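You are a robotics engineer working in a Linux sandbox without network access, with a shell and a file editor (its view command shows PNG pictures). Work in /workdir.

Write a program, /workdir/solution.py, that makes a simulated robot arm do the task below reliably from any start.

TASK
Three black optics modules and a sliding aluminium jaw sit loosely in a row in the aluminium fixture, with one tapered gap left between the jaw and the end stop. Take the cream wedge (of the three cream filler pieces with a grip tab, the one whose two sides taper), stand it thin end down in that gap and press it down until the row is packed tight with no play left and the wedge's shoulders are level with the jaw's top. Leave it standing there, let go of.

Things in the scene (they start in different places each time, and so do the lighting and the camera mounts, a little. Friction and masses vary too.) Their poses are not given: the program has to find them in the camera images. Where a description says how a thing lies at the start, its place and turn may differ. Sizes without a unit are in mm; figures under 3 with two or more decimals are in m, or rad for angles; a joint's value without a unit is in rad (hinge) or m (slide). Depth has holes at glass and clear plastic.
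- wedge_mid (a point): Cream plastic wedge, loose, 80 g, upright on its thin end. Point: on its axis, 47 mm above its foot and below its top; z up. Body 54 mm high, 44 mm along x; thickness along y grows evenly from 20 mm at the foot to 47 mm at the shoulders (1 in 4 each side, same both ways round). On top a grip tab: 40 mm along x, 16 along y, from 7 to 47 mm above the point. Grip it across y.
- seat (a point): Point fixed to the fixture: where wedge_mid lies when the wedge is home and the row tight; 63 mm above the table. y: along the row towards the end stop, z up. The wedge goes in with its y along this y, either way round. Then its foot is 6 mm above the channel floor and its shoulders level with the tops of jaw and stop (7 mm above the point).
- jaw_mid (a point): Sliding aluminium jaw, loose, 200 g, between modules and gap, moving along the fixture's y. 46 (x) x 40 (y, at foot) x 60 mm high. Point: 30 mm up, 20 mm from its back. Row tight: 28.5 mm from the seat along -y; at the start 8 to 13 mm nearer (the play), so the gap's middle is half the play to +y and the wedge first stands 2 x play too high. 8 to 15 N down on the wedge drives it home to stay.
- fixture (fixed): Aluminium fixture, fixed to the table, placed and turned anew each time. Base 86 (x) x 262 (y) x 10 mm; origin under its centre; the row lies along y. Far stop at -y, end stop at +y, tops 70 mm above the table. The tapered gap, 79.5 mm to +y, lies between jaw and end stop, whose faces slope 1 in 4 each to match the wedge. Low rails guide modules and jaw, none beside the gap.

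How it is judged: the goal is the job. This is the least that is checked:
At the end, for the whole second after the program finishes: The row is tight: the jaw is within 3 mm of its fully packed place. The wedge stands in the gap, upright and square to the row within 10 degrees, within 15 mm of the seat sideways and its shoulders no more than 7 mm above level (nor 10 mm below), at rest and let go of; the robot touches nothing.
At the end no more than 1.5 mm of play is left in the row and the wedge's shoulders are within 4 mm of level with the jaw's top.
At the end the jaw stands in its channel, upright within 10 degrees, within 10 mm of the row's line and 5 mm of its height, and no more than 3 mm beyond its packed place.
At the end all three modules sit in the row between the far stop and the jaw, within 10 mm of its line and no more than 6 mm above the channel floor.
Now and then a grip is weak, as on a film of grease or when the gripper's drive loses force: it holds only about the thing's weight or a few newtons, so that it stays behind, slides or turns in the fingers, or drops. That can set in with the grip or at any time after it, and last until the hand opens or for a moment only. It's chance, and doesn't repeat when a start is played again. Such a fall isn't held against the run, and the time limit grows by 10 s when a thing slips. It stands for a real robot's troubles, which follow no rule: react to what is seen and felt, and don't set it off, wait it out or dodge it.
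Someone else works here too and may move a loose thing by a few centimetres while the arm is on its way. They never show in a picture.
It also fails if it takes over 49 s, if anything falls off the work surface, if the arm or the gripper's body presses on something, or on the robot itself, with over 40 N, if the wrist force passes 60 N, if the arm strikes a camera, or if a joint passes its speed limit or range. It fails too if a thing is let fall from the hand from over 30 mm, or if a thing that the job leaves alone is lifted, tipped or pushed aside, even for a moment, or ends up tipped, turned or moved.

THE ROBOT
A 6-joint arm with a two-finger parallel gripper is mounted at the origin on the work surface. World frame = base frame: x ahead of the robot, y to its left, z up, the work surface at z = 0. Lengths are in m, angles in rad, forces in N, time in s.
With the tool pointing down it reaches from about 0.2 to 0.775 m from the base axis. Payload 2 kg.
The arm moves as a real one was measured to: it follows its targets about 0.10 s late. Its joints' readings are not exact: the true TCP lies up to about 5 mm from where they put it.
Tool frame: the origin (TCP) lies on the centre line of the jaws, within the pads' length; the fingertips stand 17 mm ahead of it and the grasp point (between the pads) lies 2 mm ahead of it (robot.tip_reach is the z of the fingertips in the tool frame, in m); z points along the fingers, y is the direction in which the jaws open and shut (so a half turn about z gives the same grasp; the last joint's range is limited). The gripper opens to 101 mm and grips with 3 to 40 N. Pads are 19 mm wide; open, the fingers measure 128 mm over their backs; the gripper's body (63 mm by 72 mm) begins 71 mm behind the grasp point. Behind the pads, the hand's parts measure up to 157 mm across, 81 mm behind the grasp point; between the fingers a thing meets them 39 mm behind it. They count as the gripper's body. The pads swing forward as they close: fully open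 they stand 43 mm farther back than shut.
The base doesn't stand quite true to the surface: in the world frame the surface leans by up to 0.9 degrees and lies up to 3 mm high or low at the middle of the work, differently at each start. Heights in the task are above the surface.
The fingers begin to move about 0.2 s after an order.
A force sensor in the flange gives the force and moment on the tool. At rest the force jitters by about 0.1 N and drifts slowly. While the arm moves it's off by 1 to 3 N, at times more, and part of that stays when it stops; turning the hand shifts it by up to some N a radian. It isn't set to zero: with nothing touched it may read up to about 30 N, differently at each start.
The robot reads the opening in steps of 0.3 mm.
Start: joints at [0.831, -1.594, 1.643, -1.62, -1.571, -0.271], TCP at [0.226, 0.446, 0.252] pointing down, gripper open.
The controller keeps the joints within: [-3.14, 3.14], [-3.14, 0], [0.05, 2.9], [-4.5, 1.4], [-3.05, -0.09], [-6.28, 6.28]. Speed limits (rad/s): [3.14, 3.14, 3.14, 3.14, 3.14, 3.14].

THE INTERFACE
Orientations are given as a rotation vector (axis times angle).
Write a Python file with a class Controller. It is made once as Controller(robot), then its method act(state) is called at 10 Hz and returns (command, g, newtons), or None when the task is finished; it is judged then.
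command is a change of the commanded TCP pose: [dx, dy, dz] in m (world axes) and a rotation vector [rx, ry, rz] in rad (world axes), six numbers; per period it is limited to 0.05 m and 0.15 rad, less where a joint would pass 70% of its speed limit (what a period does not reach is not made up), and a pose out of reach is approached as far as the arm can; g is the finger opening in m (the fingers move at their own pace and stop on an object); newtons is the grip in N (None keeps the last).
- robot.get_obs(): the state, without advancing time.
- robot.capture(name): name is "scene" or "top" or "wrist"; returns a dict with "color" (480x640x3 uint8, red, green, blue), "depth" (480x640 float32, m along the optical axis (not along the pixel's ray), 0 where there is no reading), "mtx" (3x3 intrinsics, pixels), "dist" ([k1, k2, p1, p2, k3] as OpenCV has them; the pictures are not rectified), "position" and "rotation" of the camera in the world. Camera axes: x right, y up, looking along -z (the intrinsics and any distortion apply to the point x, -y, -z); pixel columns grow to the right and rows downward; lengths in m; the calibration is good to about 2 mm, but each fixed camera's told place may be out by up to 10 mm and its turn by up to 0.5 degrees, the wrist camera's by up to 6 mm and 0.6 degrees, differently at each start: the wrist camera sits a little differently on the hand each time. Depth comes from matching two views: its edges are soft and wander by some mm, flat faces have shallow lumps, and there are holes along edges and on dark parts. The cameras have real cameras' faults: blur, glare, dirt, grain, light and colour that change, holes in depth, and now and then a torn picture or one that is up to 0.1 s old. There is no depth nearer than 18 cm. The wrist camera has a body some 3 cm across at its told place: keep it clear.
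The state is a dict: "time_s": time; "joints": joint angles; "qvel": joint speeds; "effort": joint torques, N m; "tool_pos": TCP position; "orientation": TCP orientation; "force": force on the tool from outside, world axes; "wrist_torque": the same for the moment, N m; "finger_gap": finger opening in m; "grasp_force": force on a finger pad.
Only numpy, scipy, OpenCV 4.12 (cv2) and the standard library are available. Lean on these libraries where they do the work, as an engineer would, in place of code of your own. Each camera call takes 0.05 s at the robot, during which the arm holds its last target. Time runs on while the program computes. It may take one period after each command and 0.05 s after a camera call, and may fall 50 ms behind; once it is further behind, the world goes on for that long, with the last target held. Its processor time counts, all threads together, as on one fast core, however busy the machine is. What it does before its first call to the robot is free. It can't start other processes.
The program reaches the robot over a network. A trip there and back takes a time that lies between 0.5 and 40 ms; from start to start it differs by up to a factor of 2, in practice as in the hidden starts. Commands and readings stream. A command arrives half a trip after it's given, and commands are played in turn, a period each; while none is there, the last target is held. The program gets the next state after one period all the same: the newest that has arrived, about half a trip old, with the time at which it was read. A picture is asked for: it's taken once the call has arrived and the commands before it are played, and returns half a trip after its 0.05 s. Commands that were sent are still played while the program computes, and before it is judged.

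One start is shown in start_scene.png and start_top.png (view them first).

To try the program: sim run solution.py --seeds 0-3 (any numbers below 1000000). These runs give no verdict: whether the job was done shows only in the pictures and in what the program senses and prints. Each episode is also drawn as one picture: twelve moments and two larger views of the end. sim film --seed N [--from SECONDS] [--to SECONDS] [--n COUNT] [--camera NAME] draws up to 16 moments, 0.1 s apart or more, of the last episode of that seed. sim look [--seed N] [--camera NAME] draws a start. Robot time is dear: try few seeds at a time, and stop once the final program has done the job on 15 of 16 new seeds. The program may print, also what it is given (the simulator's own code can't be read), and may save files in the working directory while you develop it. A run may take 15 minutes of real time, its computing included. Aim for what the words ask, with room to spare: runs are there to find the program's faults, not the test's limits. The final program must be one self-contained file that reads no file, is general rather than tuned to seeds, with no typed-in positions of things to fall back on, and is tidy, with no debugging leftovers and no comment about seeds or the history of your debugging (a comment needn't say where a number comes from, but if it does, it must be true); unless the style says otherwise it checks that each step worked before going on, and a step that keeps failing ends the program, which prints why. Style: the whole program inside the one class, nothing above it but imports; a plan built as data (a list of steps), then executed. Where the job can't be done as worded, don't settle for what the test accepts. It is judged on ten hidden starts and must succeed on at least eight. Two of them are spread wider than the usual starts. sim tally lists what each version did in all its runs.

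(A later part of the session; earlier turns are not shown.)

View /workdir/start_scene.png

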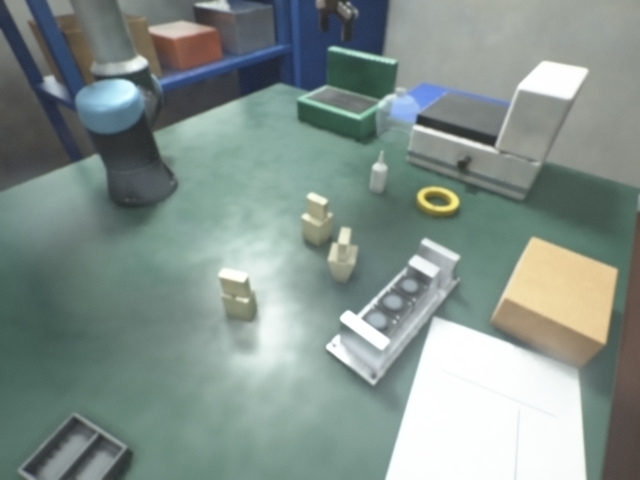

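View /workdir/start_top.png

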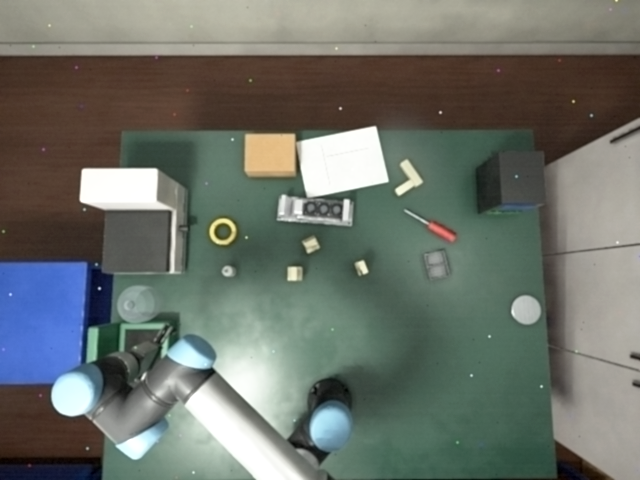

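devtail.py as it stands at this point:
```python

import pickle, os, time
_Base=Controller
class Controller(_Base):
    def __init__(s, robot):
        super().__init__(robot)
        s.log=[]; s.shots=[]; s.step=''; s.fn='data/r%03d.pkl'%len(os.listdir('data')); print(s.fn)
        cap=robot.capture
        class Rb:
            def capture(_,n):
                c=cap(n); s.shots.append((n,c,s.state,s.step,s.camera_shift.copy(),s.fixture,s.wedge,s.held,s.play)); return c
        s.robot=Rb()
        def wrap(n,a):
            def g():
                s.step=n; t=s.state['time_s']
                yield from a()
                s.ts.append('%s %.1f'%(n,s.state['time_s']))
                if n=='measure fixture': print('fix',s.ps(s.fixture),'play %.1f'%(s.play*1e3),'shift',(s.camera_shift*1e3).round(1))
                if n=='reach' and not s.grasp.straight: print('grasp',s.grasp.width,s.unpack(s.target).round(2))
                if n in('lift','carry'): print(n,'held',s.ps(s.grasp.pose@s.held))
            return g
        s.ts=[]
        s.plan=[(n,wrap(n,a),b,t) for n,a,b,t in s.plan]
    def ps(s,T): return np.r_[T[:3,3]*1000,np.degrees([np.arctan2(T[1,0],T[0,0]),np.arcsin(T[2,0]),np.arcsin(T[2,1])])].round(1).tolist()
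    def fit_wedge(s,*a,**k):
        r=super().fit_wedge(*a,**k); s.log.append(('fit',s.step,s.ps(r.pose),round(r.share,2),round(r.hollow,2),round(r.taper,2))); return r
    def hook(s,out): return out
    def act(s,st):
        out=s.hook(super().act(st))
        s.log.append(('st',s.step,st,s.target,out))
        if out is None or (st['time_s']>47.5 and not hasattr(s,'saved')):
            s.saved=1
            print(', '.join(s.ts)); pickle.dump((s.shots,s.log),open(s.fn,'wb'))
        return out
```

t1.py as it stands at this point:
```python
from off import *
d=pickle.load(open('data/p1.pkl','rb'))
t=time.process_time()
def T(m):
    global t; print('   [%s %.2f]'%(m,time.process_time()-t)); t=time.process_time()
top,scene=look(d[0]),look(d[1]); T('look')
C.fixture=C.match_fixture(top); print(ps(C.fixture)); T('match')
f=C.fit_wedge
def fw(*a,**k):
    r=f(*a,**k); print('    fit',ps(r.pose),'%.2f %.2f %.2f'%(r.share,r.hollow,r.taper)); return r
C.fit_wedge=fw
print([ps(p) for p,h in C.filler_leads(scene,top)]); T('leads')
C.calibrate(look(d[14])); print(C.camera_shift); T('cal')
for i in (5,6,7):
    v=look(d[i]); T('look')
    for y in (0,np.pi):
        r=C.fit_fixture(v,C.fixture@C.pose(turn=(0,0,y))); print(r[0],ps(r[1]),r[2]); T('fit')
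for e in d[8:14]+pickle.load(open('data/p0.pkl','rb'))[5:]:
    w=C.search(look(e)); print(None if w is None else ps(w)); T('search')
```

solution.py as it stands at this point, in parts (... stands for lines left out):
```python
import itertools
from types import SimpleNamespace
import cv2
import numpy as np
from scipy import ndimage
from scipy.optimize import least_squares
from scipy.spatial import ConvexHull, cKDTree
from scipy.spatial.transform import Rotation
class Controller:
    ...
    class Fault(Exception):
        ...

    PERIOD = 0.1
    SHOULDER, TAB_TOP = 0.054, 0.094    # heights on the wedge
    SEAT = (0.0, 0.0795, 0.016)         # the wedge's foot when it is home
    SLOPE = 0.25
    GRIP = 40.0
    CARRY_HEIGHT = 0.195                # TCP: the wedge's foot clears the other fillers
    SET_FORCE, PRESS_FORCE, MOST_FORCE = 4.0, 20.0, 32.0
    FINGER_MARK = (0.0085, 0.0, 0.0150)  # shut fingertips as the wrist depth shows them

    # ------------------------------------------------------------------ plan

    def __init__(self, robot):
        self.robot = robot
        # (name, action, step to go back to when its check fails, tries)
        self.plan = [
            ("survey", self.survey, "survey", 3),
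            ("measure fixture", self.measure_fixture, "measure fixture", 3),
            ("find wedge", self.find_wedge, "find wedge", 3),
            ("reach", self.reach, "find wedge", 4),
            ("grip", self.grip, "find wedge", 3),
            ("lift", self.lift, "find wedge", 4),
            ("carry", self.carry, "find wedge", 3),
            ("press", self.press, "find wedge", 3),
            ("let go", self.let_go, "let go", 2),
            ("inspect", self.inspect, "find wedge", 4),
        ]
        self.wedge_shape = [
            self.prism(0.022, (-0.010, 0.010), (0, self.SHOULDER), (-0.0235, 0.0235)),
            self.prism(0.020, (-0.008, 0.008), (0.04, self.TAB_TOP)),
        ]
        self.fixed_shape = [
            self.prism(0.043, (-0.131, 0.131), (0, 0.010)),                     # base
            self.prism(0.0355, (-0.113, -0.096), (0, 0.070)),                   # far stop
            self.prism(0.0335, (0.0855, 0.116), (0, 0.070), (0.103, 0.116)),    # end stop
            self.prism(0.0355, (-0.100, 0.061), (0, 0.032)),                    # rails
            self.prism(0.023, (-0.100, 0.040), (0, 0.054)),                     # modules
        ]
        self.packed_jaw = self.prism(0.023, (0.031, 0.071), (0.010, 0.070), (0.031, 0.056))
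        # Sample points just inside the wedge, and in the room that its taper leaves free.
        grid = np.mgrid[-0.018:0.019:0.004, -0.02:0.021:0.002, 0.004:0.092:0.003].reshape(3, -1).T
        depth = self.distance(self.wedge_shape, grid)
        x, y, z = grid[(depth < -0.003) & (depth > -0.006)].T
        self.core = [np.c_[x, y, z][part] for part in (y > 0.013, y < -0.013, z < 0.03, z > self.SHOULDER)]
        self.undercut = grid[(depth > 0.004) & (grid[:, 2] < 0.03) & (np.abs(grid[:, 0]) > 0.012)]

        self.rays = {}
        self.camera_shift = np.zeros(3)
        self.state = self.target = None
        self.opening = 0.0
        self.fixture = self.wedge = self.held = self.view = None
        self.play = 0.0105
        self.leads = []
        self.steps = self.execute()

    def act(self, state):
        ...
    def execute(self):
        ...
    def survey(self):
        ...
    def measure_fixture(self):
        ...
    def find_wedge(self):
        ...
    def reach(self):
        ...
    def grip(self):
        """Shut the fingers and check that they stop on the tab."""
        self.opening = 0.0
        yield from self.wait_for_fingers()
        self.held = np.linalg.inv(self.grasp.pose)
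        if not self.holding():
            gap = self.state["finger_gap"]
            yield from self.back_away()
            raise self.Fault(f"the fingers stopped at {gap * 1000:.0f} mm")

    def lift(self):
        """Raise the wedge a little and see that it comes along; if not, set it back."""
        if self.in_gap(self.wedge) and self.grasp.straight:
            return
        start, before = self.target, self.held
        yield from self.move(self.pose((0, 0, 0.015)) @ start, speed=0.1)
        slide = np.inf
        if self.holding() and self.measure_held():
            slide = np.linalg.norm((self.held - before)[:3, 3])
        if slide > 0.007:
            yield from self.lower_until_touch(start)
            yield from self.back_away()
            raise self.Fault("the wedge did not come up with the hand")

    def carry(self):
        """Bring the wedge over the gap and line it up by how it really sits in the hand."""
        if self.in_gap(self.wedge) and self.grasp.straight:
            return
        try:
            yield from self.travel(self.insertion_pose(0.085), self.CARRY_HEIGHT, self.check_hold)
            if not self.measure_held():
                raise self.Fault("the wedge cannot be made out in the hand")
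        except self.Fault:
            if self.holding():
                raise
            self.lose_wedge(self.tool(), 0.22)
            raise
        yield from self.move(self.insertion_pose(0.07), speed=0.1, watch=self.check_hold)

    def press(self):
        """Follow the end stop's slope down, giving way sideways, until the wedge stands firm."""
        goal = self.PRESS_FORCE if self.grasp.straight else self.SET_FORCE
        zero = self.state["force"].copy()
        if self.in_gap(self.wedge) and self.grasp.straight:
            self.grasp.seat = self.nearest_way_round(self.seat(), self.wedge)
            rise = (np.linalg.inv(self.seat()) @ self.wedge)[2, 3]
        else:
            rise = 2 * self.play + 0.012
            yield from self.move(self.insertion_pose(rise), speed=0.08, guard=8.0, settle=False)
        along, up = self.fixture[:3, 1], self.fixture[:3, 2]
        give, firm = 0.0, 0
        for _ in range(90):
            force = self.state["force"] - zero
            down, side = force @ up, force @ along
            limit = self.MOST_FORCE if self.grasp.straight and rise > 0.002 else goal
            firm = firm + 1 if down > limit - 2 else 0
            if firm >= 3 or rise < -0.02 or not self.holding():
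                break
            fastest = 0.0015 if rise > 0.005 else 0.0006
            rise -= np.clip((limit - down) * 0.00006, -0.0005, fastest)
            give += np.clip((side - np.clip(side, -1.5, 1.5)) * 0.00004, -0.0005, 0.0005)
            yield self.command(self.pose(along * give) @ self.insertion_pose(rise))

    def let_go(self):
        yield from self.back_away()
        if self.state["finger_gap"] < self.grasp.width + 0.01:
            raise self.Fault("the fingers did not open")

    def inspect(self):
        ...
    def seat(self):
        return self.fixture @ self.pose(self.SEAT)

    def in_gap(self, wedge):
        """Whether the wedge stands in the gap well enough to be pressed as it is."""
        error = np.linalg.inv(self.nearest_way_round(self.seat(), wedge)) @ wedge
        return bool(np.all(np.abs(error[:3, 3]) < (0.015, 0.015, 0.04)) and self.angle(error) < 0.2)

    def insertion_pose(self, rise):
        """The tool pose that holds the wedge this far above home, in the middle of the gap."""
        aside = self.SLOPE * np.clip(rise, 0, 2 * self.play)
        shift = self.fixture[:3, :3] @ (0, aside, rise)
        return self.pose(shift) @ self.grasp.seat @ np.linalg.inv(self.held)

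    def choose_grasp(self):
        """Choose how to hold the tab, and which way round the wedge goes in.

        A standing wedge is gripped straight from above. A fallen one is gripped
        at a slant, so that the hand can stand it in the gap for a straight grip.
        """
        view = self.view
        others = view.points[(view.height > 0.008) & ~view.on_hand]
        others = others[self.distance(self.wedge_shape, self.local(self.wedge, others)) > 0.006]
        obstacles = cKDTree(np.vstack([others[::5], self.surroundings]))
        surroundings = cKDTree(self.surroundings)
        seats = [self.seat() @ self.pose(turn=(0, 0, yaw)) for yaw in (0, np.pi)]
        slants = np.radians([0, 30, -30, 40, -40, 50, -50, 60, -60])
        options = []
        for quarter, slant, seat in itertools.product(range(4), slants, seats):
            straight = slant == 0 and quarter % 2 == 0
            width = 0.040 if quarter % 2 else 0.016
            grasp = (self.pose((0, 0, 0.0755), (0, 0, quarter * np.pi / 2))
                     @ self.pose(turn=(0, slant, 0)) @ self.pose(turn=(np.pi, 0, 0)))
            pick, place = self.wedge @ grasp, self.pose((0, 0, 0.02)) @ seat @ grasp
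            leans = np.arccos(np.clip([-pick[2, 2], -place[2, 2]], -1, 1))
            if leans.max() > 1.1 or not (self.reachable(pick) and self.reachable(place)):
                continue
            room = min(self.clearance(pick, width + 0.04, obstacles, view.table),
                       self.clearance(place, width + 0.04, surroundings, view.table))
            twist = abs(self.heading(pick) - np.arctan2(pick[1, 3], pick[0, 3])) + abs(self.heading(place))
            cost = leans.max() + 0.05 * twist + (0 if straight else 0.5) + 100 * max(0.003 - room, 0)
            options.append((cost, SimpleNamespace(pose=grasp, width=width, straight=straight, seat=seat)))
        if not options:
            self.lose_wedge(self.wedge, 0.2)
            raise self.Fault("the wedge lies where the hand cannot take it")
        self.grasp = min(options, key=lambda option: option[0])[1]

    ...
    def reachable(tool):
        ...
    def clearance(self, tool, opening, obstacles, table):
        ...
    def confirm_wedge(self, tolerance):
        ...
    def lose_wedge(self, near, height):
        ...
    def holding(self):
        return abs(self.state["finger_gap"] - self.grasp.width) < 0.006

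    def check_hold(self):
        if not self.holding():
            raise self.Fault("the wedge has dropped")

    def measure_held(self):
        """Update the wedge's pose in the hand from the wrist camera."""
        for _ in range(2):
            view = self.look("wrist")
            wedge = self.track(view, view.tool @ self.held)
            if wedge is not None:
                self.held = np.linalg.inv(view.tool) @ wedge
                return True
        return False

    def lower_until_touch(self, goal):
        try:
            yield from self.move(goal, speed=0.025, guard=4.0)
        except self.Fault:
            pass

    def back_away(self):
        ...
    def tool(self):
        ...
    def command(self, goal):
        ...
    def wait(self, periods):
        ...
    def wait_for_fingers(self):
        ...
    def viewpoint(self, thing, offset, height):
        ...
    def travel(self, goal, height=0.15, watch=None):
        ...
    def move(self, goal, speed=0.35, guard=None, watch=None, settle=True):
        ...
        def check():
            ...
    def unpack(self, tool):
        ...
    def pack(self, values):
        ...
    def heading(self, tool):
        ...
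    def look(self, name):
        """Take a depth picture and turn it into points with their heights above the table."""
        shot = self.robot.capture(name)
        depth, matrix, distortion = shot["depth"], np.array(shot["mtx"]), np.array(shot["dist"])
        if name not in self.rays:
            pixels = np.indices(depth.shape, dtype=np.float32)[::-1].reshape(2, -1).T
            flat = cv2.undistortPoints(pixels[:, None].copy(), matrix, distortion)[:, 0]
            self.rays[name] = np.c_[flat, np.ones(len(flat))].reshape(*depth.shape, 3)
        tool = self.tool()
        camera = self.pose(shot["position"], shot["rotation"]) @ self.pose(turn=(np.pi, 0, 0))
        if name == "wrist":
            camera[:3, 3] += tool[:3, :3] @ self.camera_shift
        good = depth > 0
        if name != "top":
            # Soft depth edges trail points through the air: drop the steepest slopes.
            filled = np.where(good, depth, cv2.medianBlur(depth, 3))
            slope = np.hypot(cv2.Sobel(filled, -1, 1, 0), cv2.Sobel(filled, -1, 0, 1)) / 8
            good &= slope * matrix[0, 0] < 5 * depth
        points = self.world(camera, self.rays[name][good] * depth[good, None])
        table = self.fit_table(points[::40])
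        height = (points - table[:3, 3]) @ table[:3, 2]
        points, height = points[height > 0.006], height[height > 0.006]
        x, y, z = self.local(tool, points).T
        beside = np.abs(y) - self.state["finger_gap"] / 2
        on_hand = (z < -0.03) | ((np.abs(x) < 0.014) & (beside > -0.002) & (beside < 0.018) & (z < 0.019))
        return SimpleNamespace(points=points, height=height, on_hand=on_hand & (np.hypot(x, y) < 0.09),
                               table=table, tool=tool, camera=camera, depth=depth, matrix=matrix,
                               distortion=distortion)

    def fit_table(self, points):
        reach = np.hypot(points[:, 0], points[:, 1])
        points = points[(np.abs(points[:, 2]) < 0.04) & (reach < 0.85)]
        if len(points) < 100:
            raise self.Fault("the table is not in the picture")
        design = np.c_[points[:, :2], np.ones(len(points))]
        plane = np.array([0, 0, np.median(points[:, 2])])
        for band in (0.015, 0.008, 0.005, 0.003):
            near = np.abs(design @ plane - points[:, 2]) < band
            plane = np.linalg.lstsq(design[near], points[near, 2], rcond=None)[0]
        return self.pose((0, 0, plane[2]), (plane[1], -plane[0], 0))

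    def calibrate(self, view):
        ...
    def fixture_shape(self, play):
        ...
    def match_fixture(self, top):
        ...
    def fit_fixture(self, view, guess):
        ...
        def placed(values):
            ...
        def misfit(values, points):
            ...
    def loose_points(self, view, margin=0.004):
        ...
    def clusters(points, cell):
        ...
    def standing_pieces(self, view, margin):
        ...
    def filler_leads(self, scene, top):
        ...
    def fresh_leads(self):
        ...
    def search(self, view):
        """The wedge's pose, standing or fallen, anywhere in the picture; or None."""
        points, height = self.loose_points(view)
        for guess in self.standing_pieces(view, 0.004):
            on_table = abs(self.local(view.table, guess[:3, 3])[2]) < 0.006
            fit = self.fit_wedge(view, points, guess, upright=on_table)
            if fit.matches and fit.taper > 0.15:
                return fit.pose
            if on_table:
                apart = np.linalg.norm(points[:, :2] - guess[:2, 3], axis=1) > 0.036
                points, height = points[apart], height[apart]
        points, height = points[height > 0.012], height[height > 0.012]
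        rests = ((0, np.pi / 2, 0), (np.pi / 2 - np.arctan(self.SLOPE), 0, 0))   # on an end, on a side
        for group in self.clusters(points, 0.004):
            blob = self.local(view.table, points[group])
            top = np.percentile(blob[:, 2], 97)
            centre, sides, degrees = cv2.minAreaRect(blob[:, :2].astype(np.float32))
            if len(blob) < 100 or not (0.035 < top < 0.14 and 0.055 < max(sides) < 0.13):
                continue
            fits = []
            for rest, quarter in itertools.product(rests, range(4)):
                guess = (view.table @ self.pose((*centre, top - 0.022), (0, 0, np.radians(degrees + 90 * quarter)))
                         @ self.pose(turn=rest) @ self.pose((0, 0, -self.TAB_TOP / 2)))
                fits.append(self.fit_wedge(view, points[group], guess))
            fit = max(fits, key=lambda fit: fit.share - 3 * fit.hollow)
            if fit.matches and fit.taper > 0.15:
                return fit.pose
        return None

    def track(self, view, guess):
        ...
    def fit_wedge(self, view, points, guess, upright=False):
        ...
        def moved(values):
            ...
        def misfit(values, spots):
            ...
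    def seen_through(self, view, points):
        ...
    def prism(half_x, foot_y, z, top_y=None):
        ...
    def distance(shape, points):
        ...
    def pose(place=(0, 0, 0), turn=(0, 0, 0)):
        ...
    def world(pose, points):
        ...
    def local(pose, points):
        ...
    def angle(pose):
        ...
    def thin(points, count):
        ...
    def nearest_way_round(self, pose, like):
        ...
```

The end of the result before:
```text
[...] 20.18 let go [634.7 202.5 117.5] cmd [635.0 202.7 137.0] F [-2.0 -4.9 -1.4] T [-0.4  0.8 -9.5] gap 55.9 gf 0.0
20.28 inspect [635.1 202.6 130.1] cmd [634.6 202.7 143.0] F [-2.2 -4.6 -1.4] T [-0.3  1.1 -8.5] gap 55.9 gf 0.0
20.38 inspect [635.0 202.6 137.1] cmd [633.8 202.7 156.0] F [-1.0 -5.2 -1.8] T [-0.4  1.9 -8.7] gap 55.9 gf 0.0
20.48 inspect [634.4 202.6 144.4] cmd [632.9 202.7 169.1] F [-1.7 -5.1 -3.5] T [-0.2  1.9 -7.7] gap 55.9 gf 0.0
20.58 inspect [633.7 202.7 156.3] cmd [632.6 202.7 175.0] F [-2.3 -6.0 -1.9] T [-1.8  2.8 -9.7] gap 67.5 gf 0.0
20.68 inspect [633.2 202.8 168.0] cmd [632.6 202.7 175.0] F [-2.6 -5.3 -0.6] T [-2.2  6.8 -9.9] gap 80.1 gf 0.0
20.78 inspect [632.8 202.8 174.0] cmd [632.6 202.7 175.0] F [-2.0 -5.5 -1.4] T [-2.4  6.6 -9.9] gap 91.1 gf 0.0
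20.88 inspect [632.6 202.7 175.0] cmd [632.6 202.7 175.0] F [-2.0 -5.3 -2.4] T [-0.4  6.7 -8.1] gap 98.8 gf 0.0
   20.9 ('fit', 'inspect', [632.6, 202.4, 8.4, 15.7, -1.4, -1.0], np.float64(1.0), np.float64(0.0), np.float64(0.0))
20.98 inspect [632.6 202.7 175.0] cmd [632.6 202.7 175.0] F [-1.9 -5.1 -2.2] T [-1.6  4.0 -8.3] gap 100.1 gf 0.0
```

```bash
cd /workdir; python3 - <<'E'
s=open('solution.py').read()
def rep(a,b,n=1):
    global s
    assert s.count(a)>=1,a
    s=s.replace(a,b)
a=s.index("        along, up = self.fixture"); b=s.index("    def let_go")
s=s[:a]+'''        up = self.fixture[:3, 2]
        give, firm = np.zeros(3), 0
        for _ in range(90):
            force = self.state["force"] - zero
            down = force @ up
            firm = firm + 1 if down > goal - 2 else 0
            if firm >= 3 or rise < -0.02 or not self.holding():
                break
            rise -= np.clip((goal - down) * 0.00004, -0.0005, 0.0015) if down > 3 or rise < 0.004 else 0.0015
            side = force - down * up
            give += np.clip((side - np.clip(side, -1.5, 1.5)) * 0.00004, -0.0005, 0.0005)
            yield self.command(self.pose(give) @ self.insertion_pose(rise))

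'''+s[b:]
rep("SET_FORCE, PRESS_FORCE, MOST_FORCE = 4.0, 20.0, 32.0","SET_FORCE, PRESS_FORCE = 5.0, 24.0")
open('solution.py','w').write(s)
s=open('devtail.py').read()
rep("print(', '.join(s.ts));","g=[e[2]['grasp_force'] for e in s.log if e[0]=='st' and e[1] in('lift','carry','press')]; print('gf',np.percentile(g or [0],(0,10,50,100)).round(1)); print(', '.join(s.ts));")
rep("round(r.share,2),round(r.hollow,2),round(r.taper,2)","'%.2f %.2f %.2f'%(r.share,r.hollow,r.taper)")
open('devtail.py','w').write(s)
E
cat solution.py devtail.py > dev.py; sim run dev.py --seeds 2-6
```

```text
seed 2: ran (18.77 s, 0.36 s of it while the program computed)
  peaks (forces smoothed over 0.04 s; joint_speed as a share of its limit): {'wrist_N': 22.79, 'joint_speed': 0.28}; upsets: ['wedge was moved 19 mm at 4.1 s']
  printed:
    data/r003.pkl
    fix [649.1, -20.3, -5.2, -14.2, -0.2, 0.3] play 10.9 shift [ 3.3 -1.7  2.8]
    lift held [0.1, -1.1, -0.3, -0.6, 0.1, 0.2]
    carry held [0.3, -1.5, -0.1, -0.6, 0.3, -0.0]
    Wedge: -0.2 mm from level, +0.2 mm across, 1.8 deg askew.
    17.4 s: the wedge is home.
    gf [34.6 34.6 34.7 37.9]
    survey 0.1, measure fixture 3.4, find wedge 4.7, reach 7.0, grip 7.7, lift 8.3, carry 11.3, press 15.5, let go 16.7, inspect 17.4
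seed 3: ran (19.36 s, 0.33 s of it while the program computed)
  peaks (forces smoothed over 0.04 s; joint_speed as a share of its limit): {'wrist_N': 22.03, 'joint_speed': 0.32}; upsets: ['wedge was moved 25 mm at 2.0 s']
  printed:
    data/r003.pkl
    fix [691.6, -15.8, -5.7, 2.8, 0.5, 0.6] play 11.0 shift [-1.6 -0.6  5.6]
    lift held [-0.2, -0.3, -0.1, -0.0, 0.4, -0.3]
    carry held [-0.2, -0.8, -0.2, -0.4, 0.3, -0.4]
    Wedge: -0.0 mm from level, +0.2 mm across, 1.6 deg askew.
    18.0 s: the wedge is home.
    gf [34.5 34.5 34.5 37.8]
    survey 0.1, measure fixture 3.4, find wedge 4.8, reach 7.7, grip 8.4, lift 9.0, carry 12.0, press 16.1, let go 17.3, inspect 18.0
seed 4: ran (18.36 s, 0.24 s of it while the program computed)
  peaks (forces smoothed over 0.04 s; joint_speed as a share of its limit): {'wrist_N': 24.08, 'joint_speed': 0.27}
  printed:
    data/r003.pkl
    fix [522.3, 59.0, -3.2, -14.1, -1.0, -0.1] play 12.3 shift [-1.4 -0.5 -1. ]
    lift held [-0.3, -1.4, -0.0, 0.5, 0.2, -0.4]
    carry held [-0.2, -0.8, 0.0, 0.3, 0.4, -0.3]
    Wedge: -0.2 mm from level, +0.1 mm across, 0.6 deg askew.
    17.0 s: the wedge is home.
    gf [34.5 34.5 34.5 38. ]
    survey 0.1, measure fixture 2.6, find wedge 3.5, reach 5.8, grip 6.6, lift 7.2, carry 9.9, press 15.1, let go 16.3, inspect 17.0
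seed 5: ran (20.47 s, 0.24 s of it while the program computed)
  peaks (forces smoothed over 0.04 s; joint_speed as a share of its limit): {'wrist_N': 21.4, 'joint_speed': 0.23}
  printed:
    data/r003.pkl
    fix [688.0, -45.2, -7.9, -7.6, -0.3, 0.7] play 10.2 shift [-4.5 -2.1 -0.2]
    lift held [0.3, 0.0, -0.0, 0.1, 0.6, 0.1]
    carry held [0.3, 1.0, -0.1, 0.1, 0.5, 0.1]
    Wedge: +0.0 mm from level, +0.4 mm across, 1.1 deg askew.
    19.1 s: the wedge is home.
    gf [34.9 34.9 35.  38.2]
    survey 0.1, measure fixture 3.5, find wedge 5.2, reach 7.6, grip 8.3, lift 8.9, carry 12.3, press 17.2, let go 18.4, inspect 19.1
seed 6: ran (19.5 s, 0.17 s of it while the program computed)
  peaks (forces smoothed over 0.04 s; joint_speed as a share of its limit): {'wrist_N': 22.86, 'joint_speed': 0.27}
  printed:
    data/r004.pkl
    fix [639.8, -9.6, -4.0, -3.9, -1.1, 0.4] play 8.9 shift [-1.2 -2.1  5.9]
    lift held [0.2, 0.5, -0.1, 0.3, 0.1, 0.2]
    carry held [0.1, 0.7, -0.0, 0.3, -0.0, 0.5]
    Wedge: -0.0 mm from level, +0.2 mm across, 0.8 deg askew.
    18.1 s: the wedge is home.
    gf [34.5 34.5 34.6 37.7]
    survey 0.1, measure fixture 3.2, find wedge 5.0, reach 7.3, grip 8.0, lift 8.6, carry 12.0, press 16.2, let go 17.4, inspect 18.1
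seed 2 drawn, picture: /workdir/pics/film_8_2.png
seed 3 drawn, picture: /workdir/pics/film_8_3.png
seed 4 drawn, picture: /workdir/pics/film_8_4.png
seed 5 drawn, picture: /workdir/pics/film_8_5.png
seed 6 drawn, picture: /workdir/pics/film_8_6.png
5 run
```

```bash
cd /workdir; python3 - <<'E'
s=open('solution.py').read()
def rep(a,b,n=1):
    global s
    assert s.count(a)>=1,a
    s=s.replace(a,b)
def between(a,b,new):
    global s
    i=s.index(a); j=s.index(b,i); s=s[:i]+new+s[j:]
rep('("press", self.press, "find wedge", 3)','("press", self.press, "carry", 3)')
rep("(0.0085, 0.0, 0.0150)","(0.0085, 0.0, 0.0135)")
between("    def lift(self)","    def let_go",'''    def lift(self):
        """Raise the wedge a little and see that it comes along; if not, set it back."""
        if self.already_in:
            return
        start, before = self.target, self.held
        yield from self.move(self.pose((0, 0, 0.015)) @ start, speed=0.1)
        if self.holding():
            self.measure_held()
        if not self.holding() or np.linalg.norm((self.held - before)[:3, 3]) > 0.007:
            yield from self.lower_until_touch(start)
            yield from self.back_away()
            raise self.Fault("the wedge did not come up with the hand")

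    def carry(self):
        """Bring the wedge over the gap and line it up by how it really sits in the hand."""
        self.check_hold()
        if self.already_in:
            return
        yield from self.travel(self.insertion_pose(0.085), self.CARRY_HEIGHT, self.check_hold)
        self.measure_held()
        yield from self.move(self.insertion_pose(0.07), speed=0.1, watch=self.check_hold)

    def press(self):
        """Follow the end stop's slope down, giving way sideways, until the wedge stands firm."""
        goal = self.PRESS_FORCE if self.grasp.straight else self.SET_FORCE
        zero = self.state["force"].copy()
        if self.already_in:
            self.grasp.seat = self.nearest_way_round(self.seat(), self.wedge)
            rise = self.local(self.seat(), self.wedge[:3, 3])[2]
        else:
            rise = 2 * self.play + 0.012
            yield from self.move(self.insertion_pose(rise), speed=0.08, guard=8.0, settle=False)
        # In a weak grip the tab slides until the fingertips bear on the shoulders: allow for that.
        lowest = self.SHOULDER + self.robot.tip_reach - self.held[2, 3] - 0.012 if self.grasp.straight else -0.005
        up = self.fixture[:3, 2]
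        give, firm = np.zeros(3), 0
        for _ in range(100):
            force = self.state["force"] - zero
            down = force @ up
            firm = firm + 1 if down > goal - 2 else 0
            if firm >= 3 or rise < lowest or not self.holding():
                break
            rise -= np.clip((goal - down) * 0.00004, -0.0005, 0.0015) if down > 3 or rise < 0.004 else 0.0015
            side = force - down * up
            give += np.clip((side - np.clip(side, -1.5, 1.5)) * 0.00004, -0.0005, 0.0005)
            yield self.command(self.pose(give) @ self.insertion_pose(rise))
        if self.holding() and rise > 0.04 and not self.already_in:
            raise self.Fault("the wedge does not enter the gap")

''')
rep("rise > 0.04 and","rise > 2 * self.play + 0.01 and")
rep('''        self.held = np.linalg.inv(self.grasp.pose)
''','''        self.held = np.linalg.inv(self.grasp.pose)
        self.already_in = self.grasp.straight and self.in_gap(self.wedge)
''')
rep('''        if not self.holding():
            raise self.Fault("the wedge has dropped")''','''        if not self.holding():
            self.lose_wedge(self.tool(), 0.22)
            raise self.Fault("the wedge has dropped")''')
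between("    def measure_held","    def lower_until",'''    def measure_held(self):
        """Update the wedge's pose in the hand, unless the fingers hide it from the wrist camera."""
        for _ in range(2):
            view = self.look("wrist")
            wedge = self.track(view, view.tool @ self.held)
            if wedge is not None:
                self.held = np.linalg.inv(view.tool) @ wedge
                return

''')
rep('''        self.fixture = self.wedge = self.held = self.view = None
''','''        self.table = np.eye(4)
        self.fixture = self.surroundings = self.wedge = self.view = self.grasp = self.held = None
        self.already_in = False
''')
rep("        table = self.fit_table(points[::40])\n","        table = self.table = self.fit_table(points[::40])\n")
rep('''        if len(points) < 100:
            raise self.Fault("the table is not in the picture")
''','''        if len(points) < 300:
            return self.table
''')
rep('''            if fit.matches and fit.taper > 0.15:
                return fit.pose
            if on_table:''','''            if fit.matches and (fit.taper > 0.15 or self.over_fixture(fit.pose)):
                return fit.pose
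            if on_table:''')
rep('''            if fit.matches and fit.taper > 0.15:
                return fit.pose
        return None''','''            if fit.matches and (fit.taper > 0.15 or self.over_fixture(fit.pose)):
                return fit.pose
        return None''')
rep('''    def insertion_pose''','''    def over_fixture(self, wedge):
        middle = self.local(self.fixture, self.world(wedge, np.array([0, 0, self.TAB_TOP / 2])))
        return abs(middle[0]) < 0.045 and abs(middle[1]) < 0.13

    def insertion_pose''')
rep('''@ self.pose(turn=(0, slant, 0)) @ self.pose(turn=(np.pi, 0, 0)))''','''@ self.pose(turn=(0, slant, 0)) @ self.pose((0, 0, 0.003 if slant else 0), (np.pi, 0, 0)))''')
# travel limit of the press
rep("lowest = self.SHOULDER + self.robot.tip_reach - self.held[2, 3] - 0.012 if self.grasp.straight else -0.005",
    "slack = self.held[2, 3] - self.SHOULDER - self.robot.tip_reach if self.grasp.straight else 0")
rep("rise < lowest","rise < -slack - 0.01")
open('solution.py','w').write(s)
s=open('devtail.py').read()
rep("'data/r%03d.pkl'%len(os.listdir('data'))","'data/r%05d.pkl'%int.from_bytes(os.urandom(2),'big')")
rep("        class Rb:\n","        class Rb:\n            tip_reach=robot.tip_reach\n")
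open('devtail.py','w').write(s)
E
sed -i 's/r%03d/r%05d/' lg.py
cat > inj_drop.py <<'E'

class Controller(Controller):
    k=0; left=None
    def hook(s,out):
        if out is None: return out
        if s.step=='carry':
            s.k+=1
            if s.left is None and s.k==WHEN: s.left=3; print('INJECT drop',s.state['time_s'])
        if s.left:
            s.left-=1; return out[0],0.024,out[2]
        return out
E
(cat solution.py devtail.py inj_drop.py; echo WHEN=8) > dev.py; sim run dev.py --seeds 7-9
```

```text
seed 7: ran (34.65 s, 0.38 s of it while the program computed)
  peaks (forces smoothed over 0.04 s; joint_speed as a share of its limit): {'wrist_N': 24.5, 'joint_speed': 0.48}
  printed:
    data/r33485.pkl
    fix [593.2, -22.7, -1.9, -9.0, -0.4, 0.8] play 11.8 shift [-0.5  1.   1.9]
    lift held [0.2, 0.5, -0.0, 0.2, -0.2, -0.1]
    INJECT drop 8.8917
    9.2 s, carry: the wedge has dropped
    grasp 0.04 [ 0.44  0.23  0.03 -0.5  -0.36 -0.95]
    lift held [-1.2, 0.2, -0.4, 0.0, -0.0, 0.0]
    carry held [-1.4, 0.2, -0.4, 0.2, 0.4, -0.0]
    26.1 s, inspect: the wedge is not home: +22.9 mm from level, -0.9 mm across, 1.1 deg askew
    lift held [0.0, -0.0, 0.0, 0.0, 0.0, 0.0]
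    carry held [0.0, -0.0, 0.0, 0.0, 0.0, 0.0]
    Wedge: -0.2 mm from level, +0.5 mm across, 1.1 deg askew.
    33.3 s: the wedge is home.
    gf [35.  35.  37.3 38.7]
    survey 0.1, measure fixture 3.2, find wedge 4.5, reach 6.8, grip 7.5, lift 8.1, find wedge 10.1, reach 14.4, grip 15.1, lift 15.7, carry 20.9, press 22.4, let go 23.6, find wedge 26.1, reach 28.1, grip 28.8, lift 28.8, carry 28.8, press 31.4, let go 32.6, inspect 33.3
seed 8: ran (34.49 s, 0.52 s of it while the program computed)
  peaks (forces smoothed over 0.04 s; joint_speed as a share of its limit): {'wrist_N': 25.08, 'joint_speed': 0.44}; upsets: ['wedge was moved 16 mm at 3.7 s']
  printed:
    data/r26813.pkl
    fix [619.4, -8.3, -3.4, 9.9, -0.7, -0.2] play 10.6 shift [-0.   1.1  3.2]
    lift held [-0.0, 1.0, -0.3, -0.1, -0.2, 0.0]
    INJECT drop 8.95
    9.2 s, carry: the wedge has dropped
    grasp 0.04 [ 0.52 -0.07  0.03  0.28  0.   -1.61]
    lift held [-1.0, -0.4, -0.1, -0.4, -0.5, 0.1]
    carry held [-1.4, -0.4, -0.2, -0.5, -0.1, 0.0]
    26.5 s, inspect: the wedge is not home: +18.5 mm from level, -1.0 mm across, 0.5 deg askew
    lift held [0.0, -0.0, 0.0, 0.0, 0.0, 0.0]
    carry held [0.0, -0.0, 0.0, 0.0, 0.0, 0.0]
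    Wedge: -0.3 mm from level, -0.0 mm across, 1.9 deg askew.
    33.1 s: the wedge is home.
    gf [34.8 34.9 37.4 38.6]
    survey 0.1, measure fixture 3.1, find wedge 4.5, reach 6.8, grip 7.6, lift 8.2, find wedge 10.4, reach 15.3, grip 16.0, lift 16.6, carry 20.4, press 22.3, let go 23.5, find wedge 26.5, reach 28.6, grip 29.3, lift 29.3, carry 29.3, press 31.2, let go 32.4, inspect 33.1
seed 9: stopped at 16.70 s: the arm struck a camera (16.7 s, 0.42 s of it while the program computed)
  peaks (forces smoothed over 0.04 s; joint_speed as a share of its limit): {'wrist_N': 2.76, 'joint_speed': 0.46}; upsets: ['wedge was moved 22 mm at 4.2 s']
  printed:
    data/r08479.pkl
    fix [642.7, -7.4, -5.2, 9.7, -0.5, -0.2] play 11.0 shift [-1.8 -3.1  2.9]
    lift held [0.4, 0.1, -0.2, -0.1, 0.2, -0.2]
    INJECT drop 13.2583
    13.6 s, carry: the wedge has dropped
seed 7 drawn, picture: /workdir/pics/film_11_7.png
seed 8 drawn, picture: /workdir/pics/film_11_8.png
seed 9 drawn, picture: /workdir/pics/film_11_9.png
3 run
```

View /workdir/pics/film_11_9.png

View /workdir/pics/film_11_7.png

```bash
cd /workdir; ls data; sim film --seed 9 --from 12 --to 16.7 --n 12 --camera top
```

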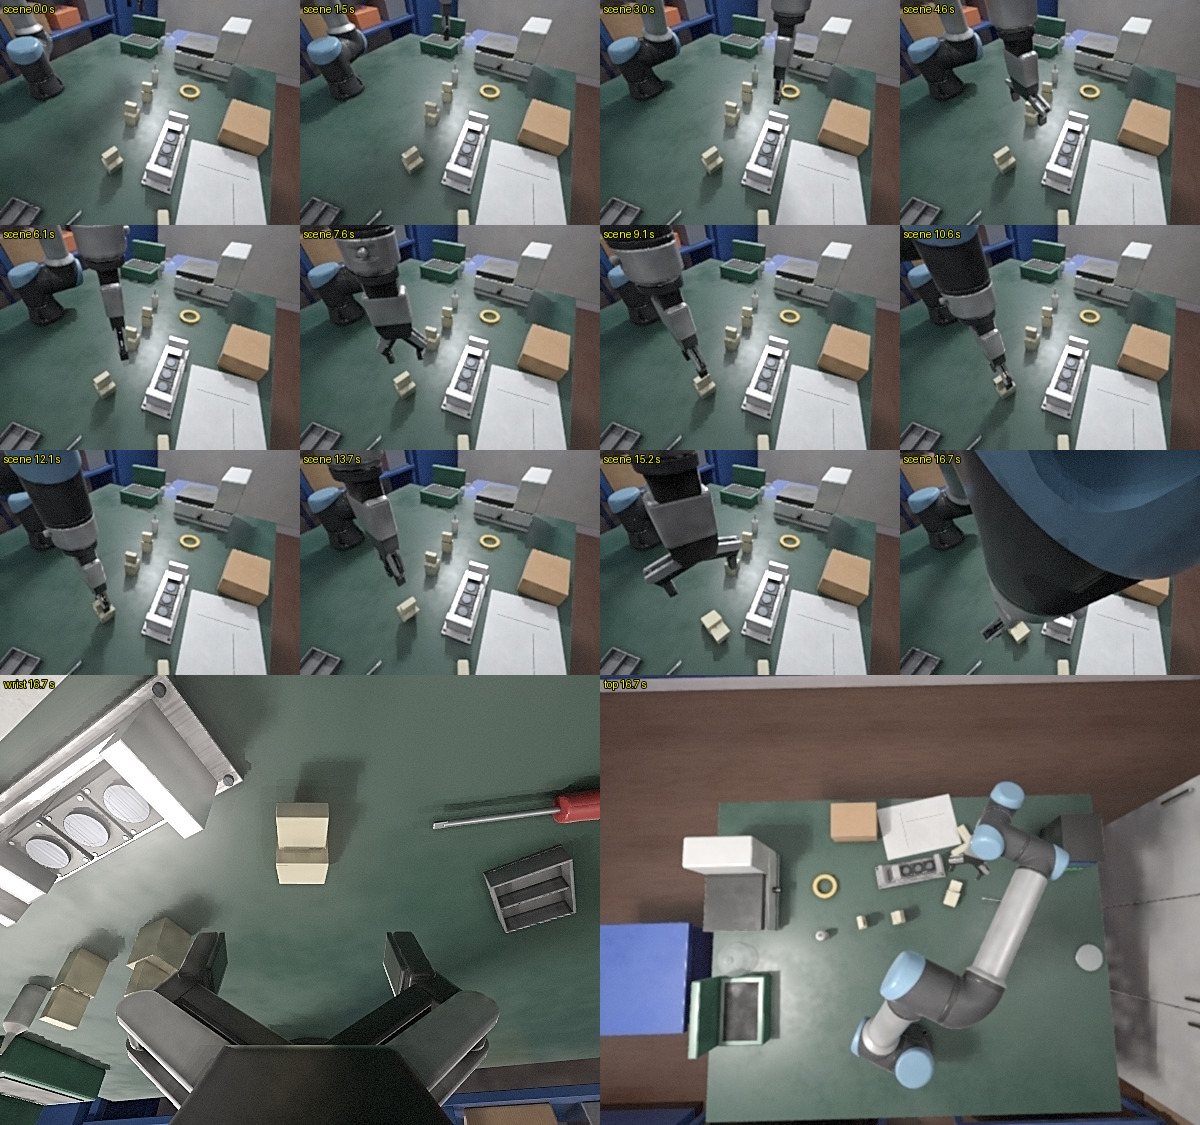

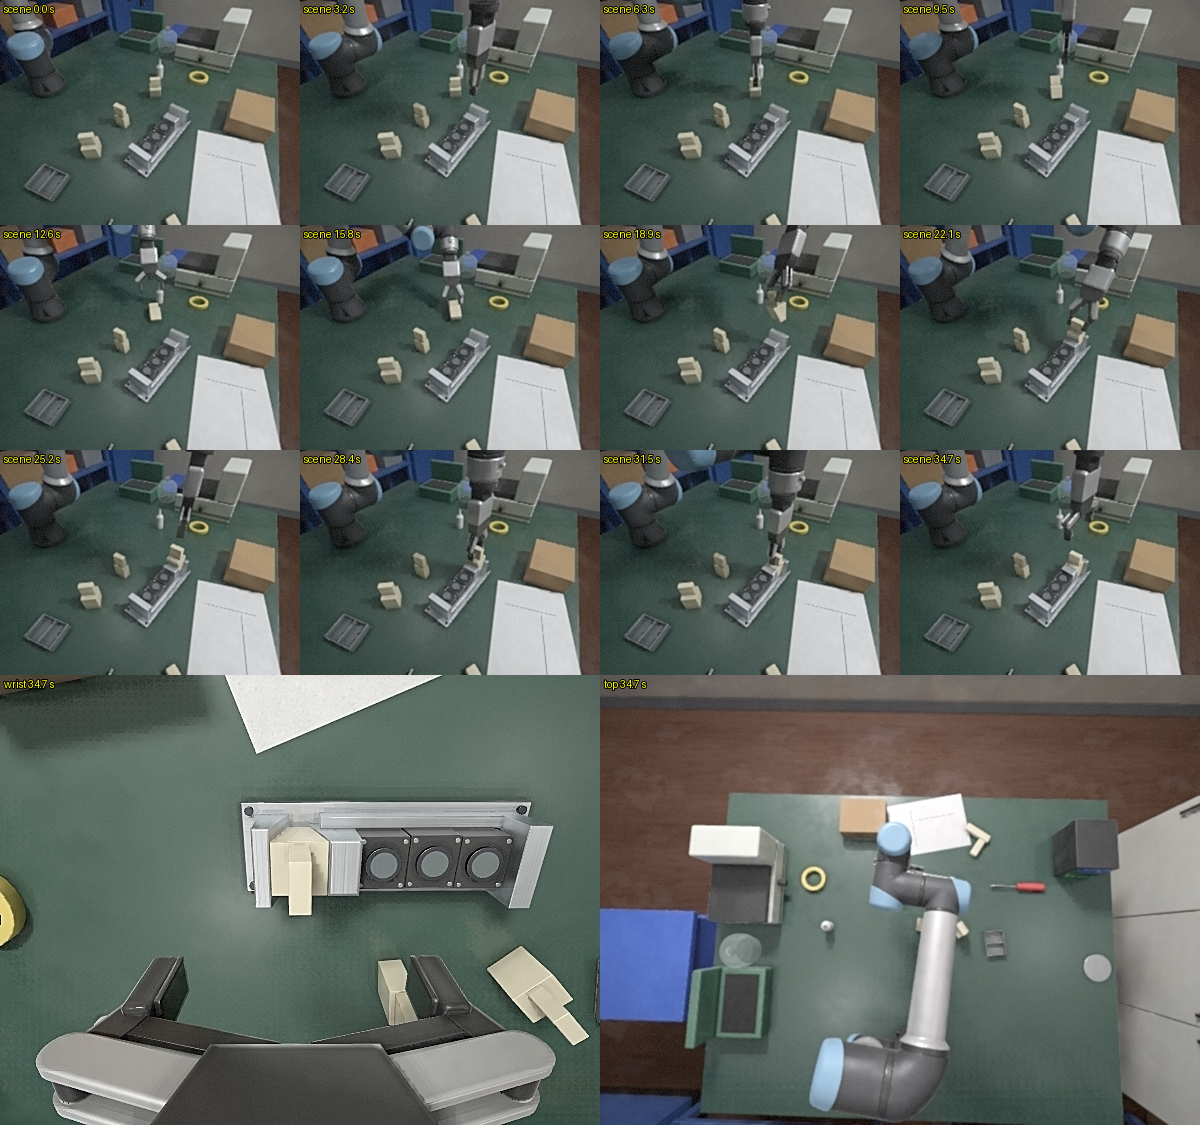

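```text
p0.pkl
p1.pkl
r002.pkl
r003.pkl
r004.pkl
r26813.pkl
r33485.pkl
picture: /workdir/pics/part_0_9.png
```

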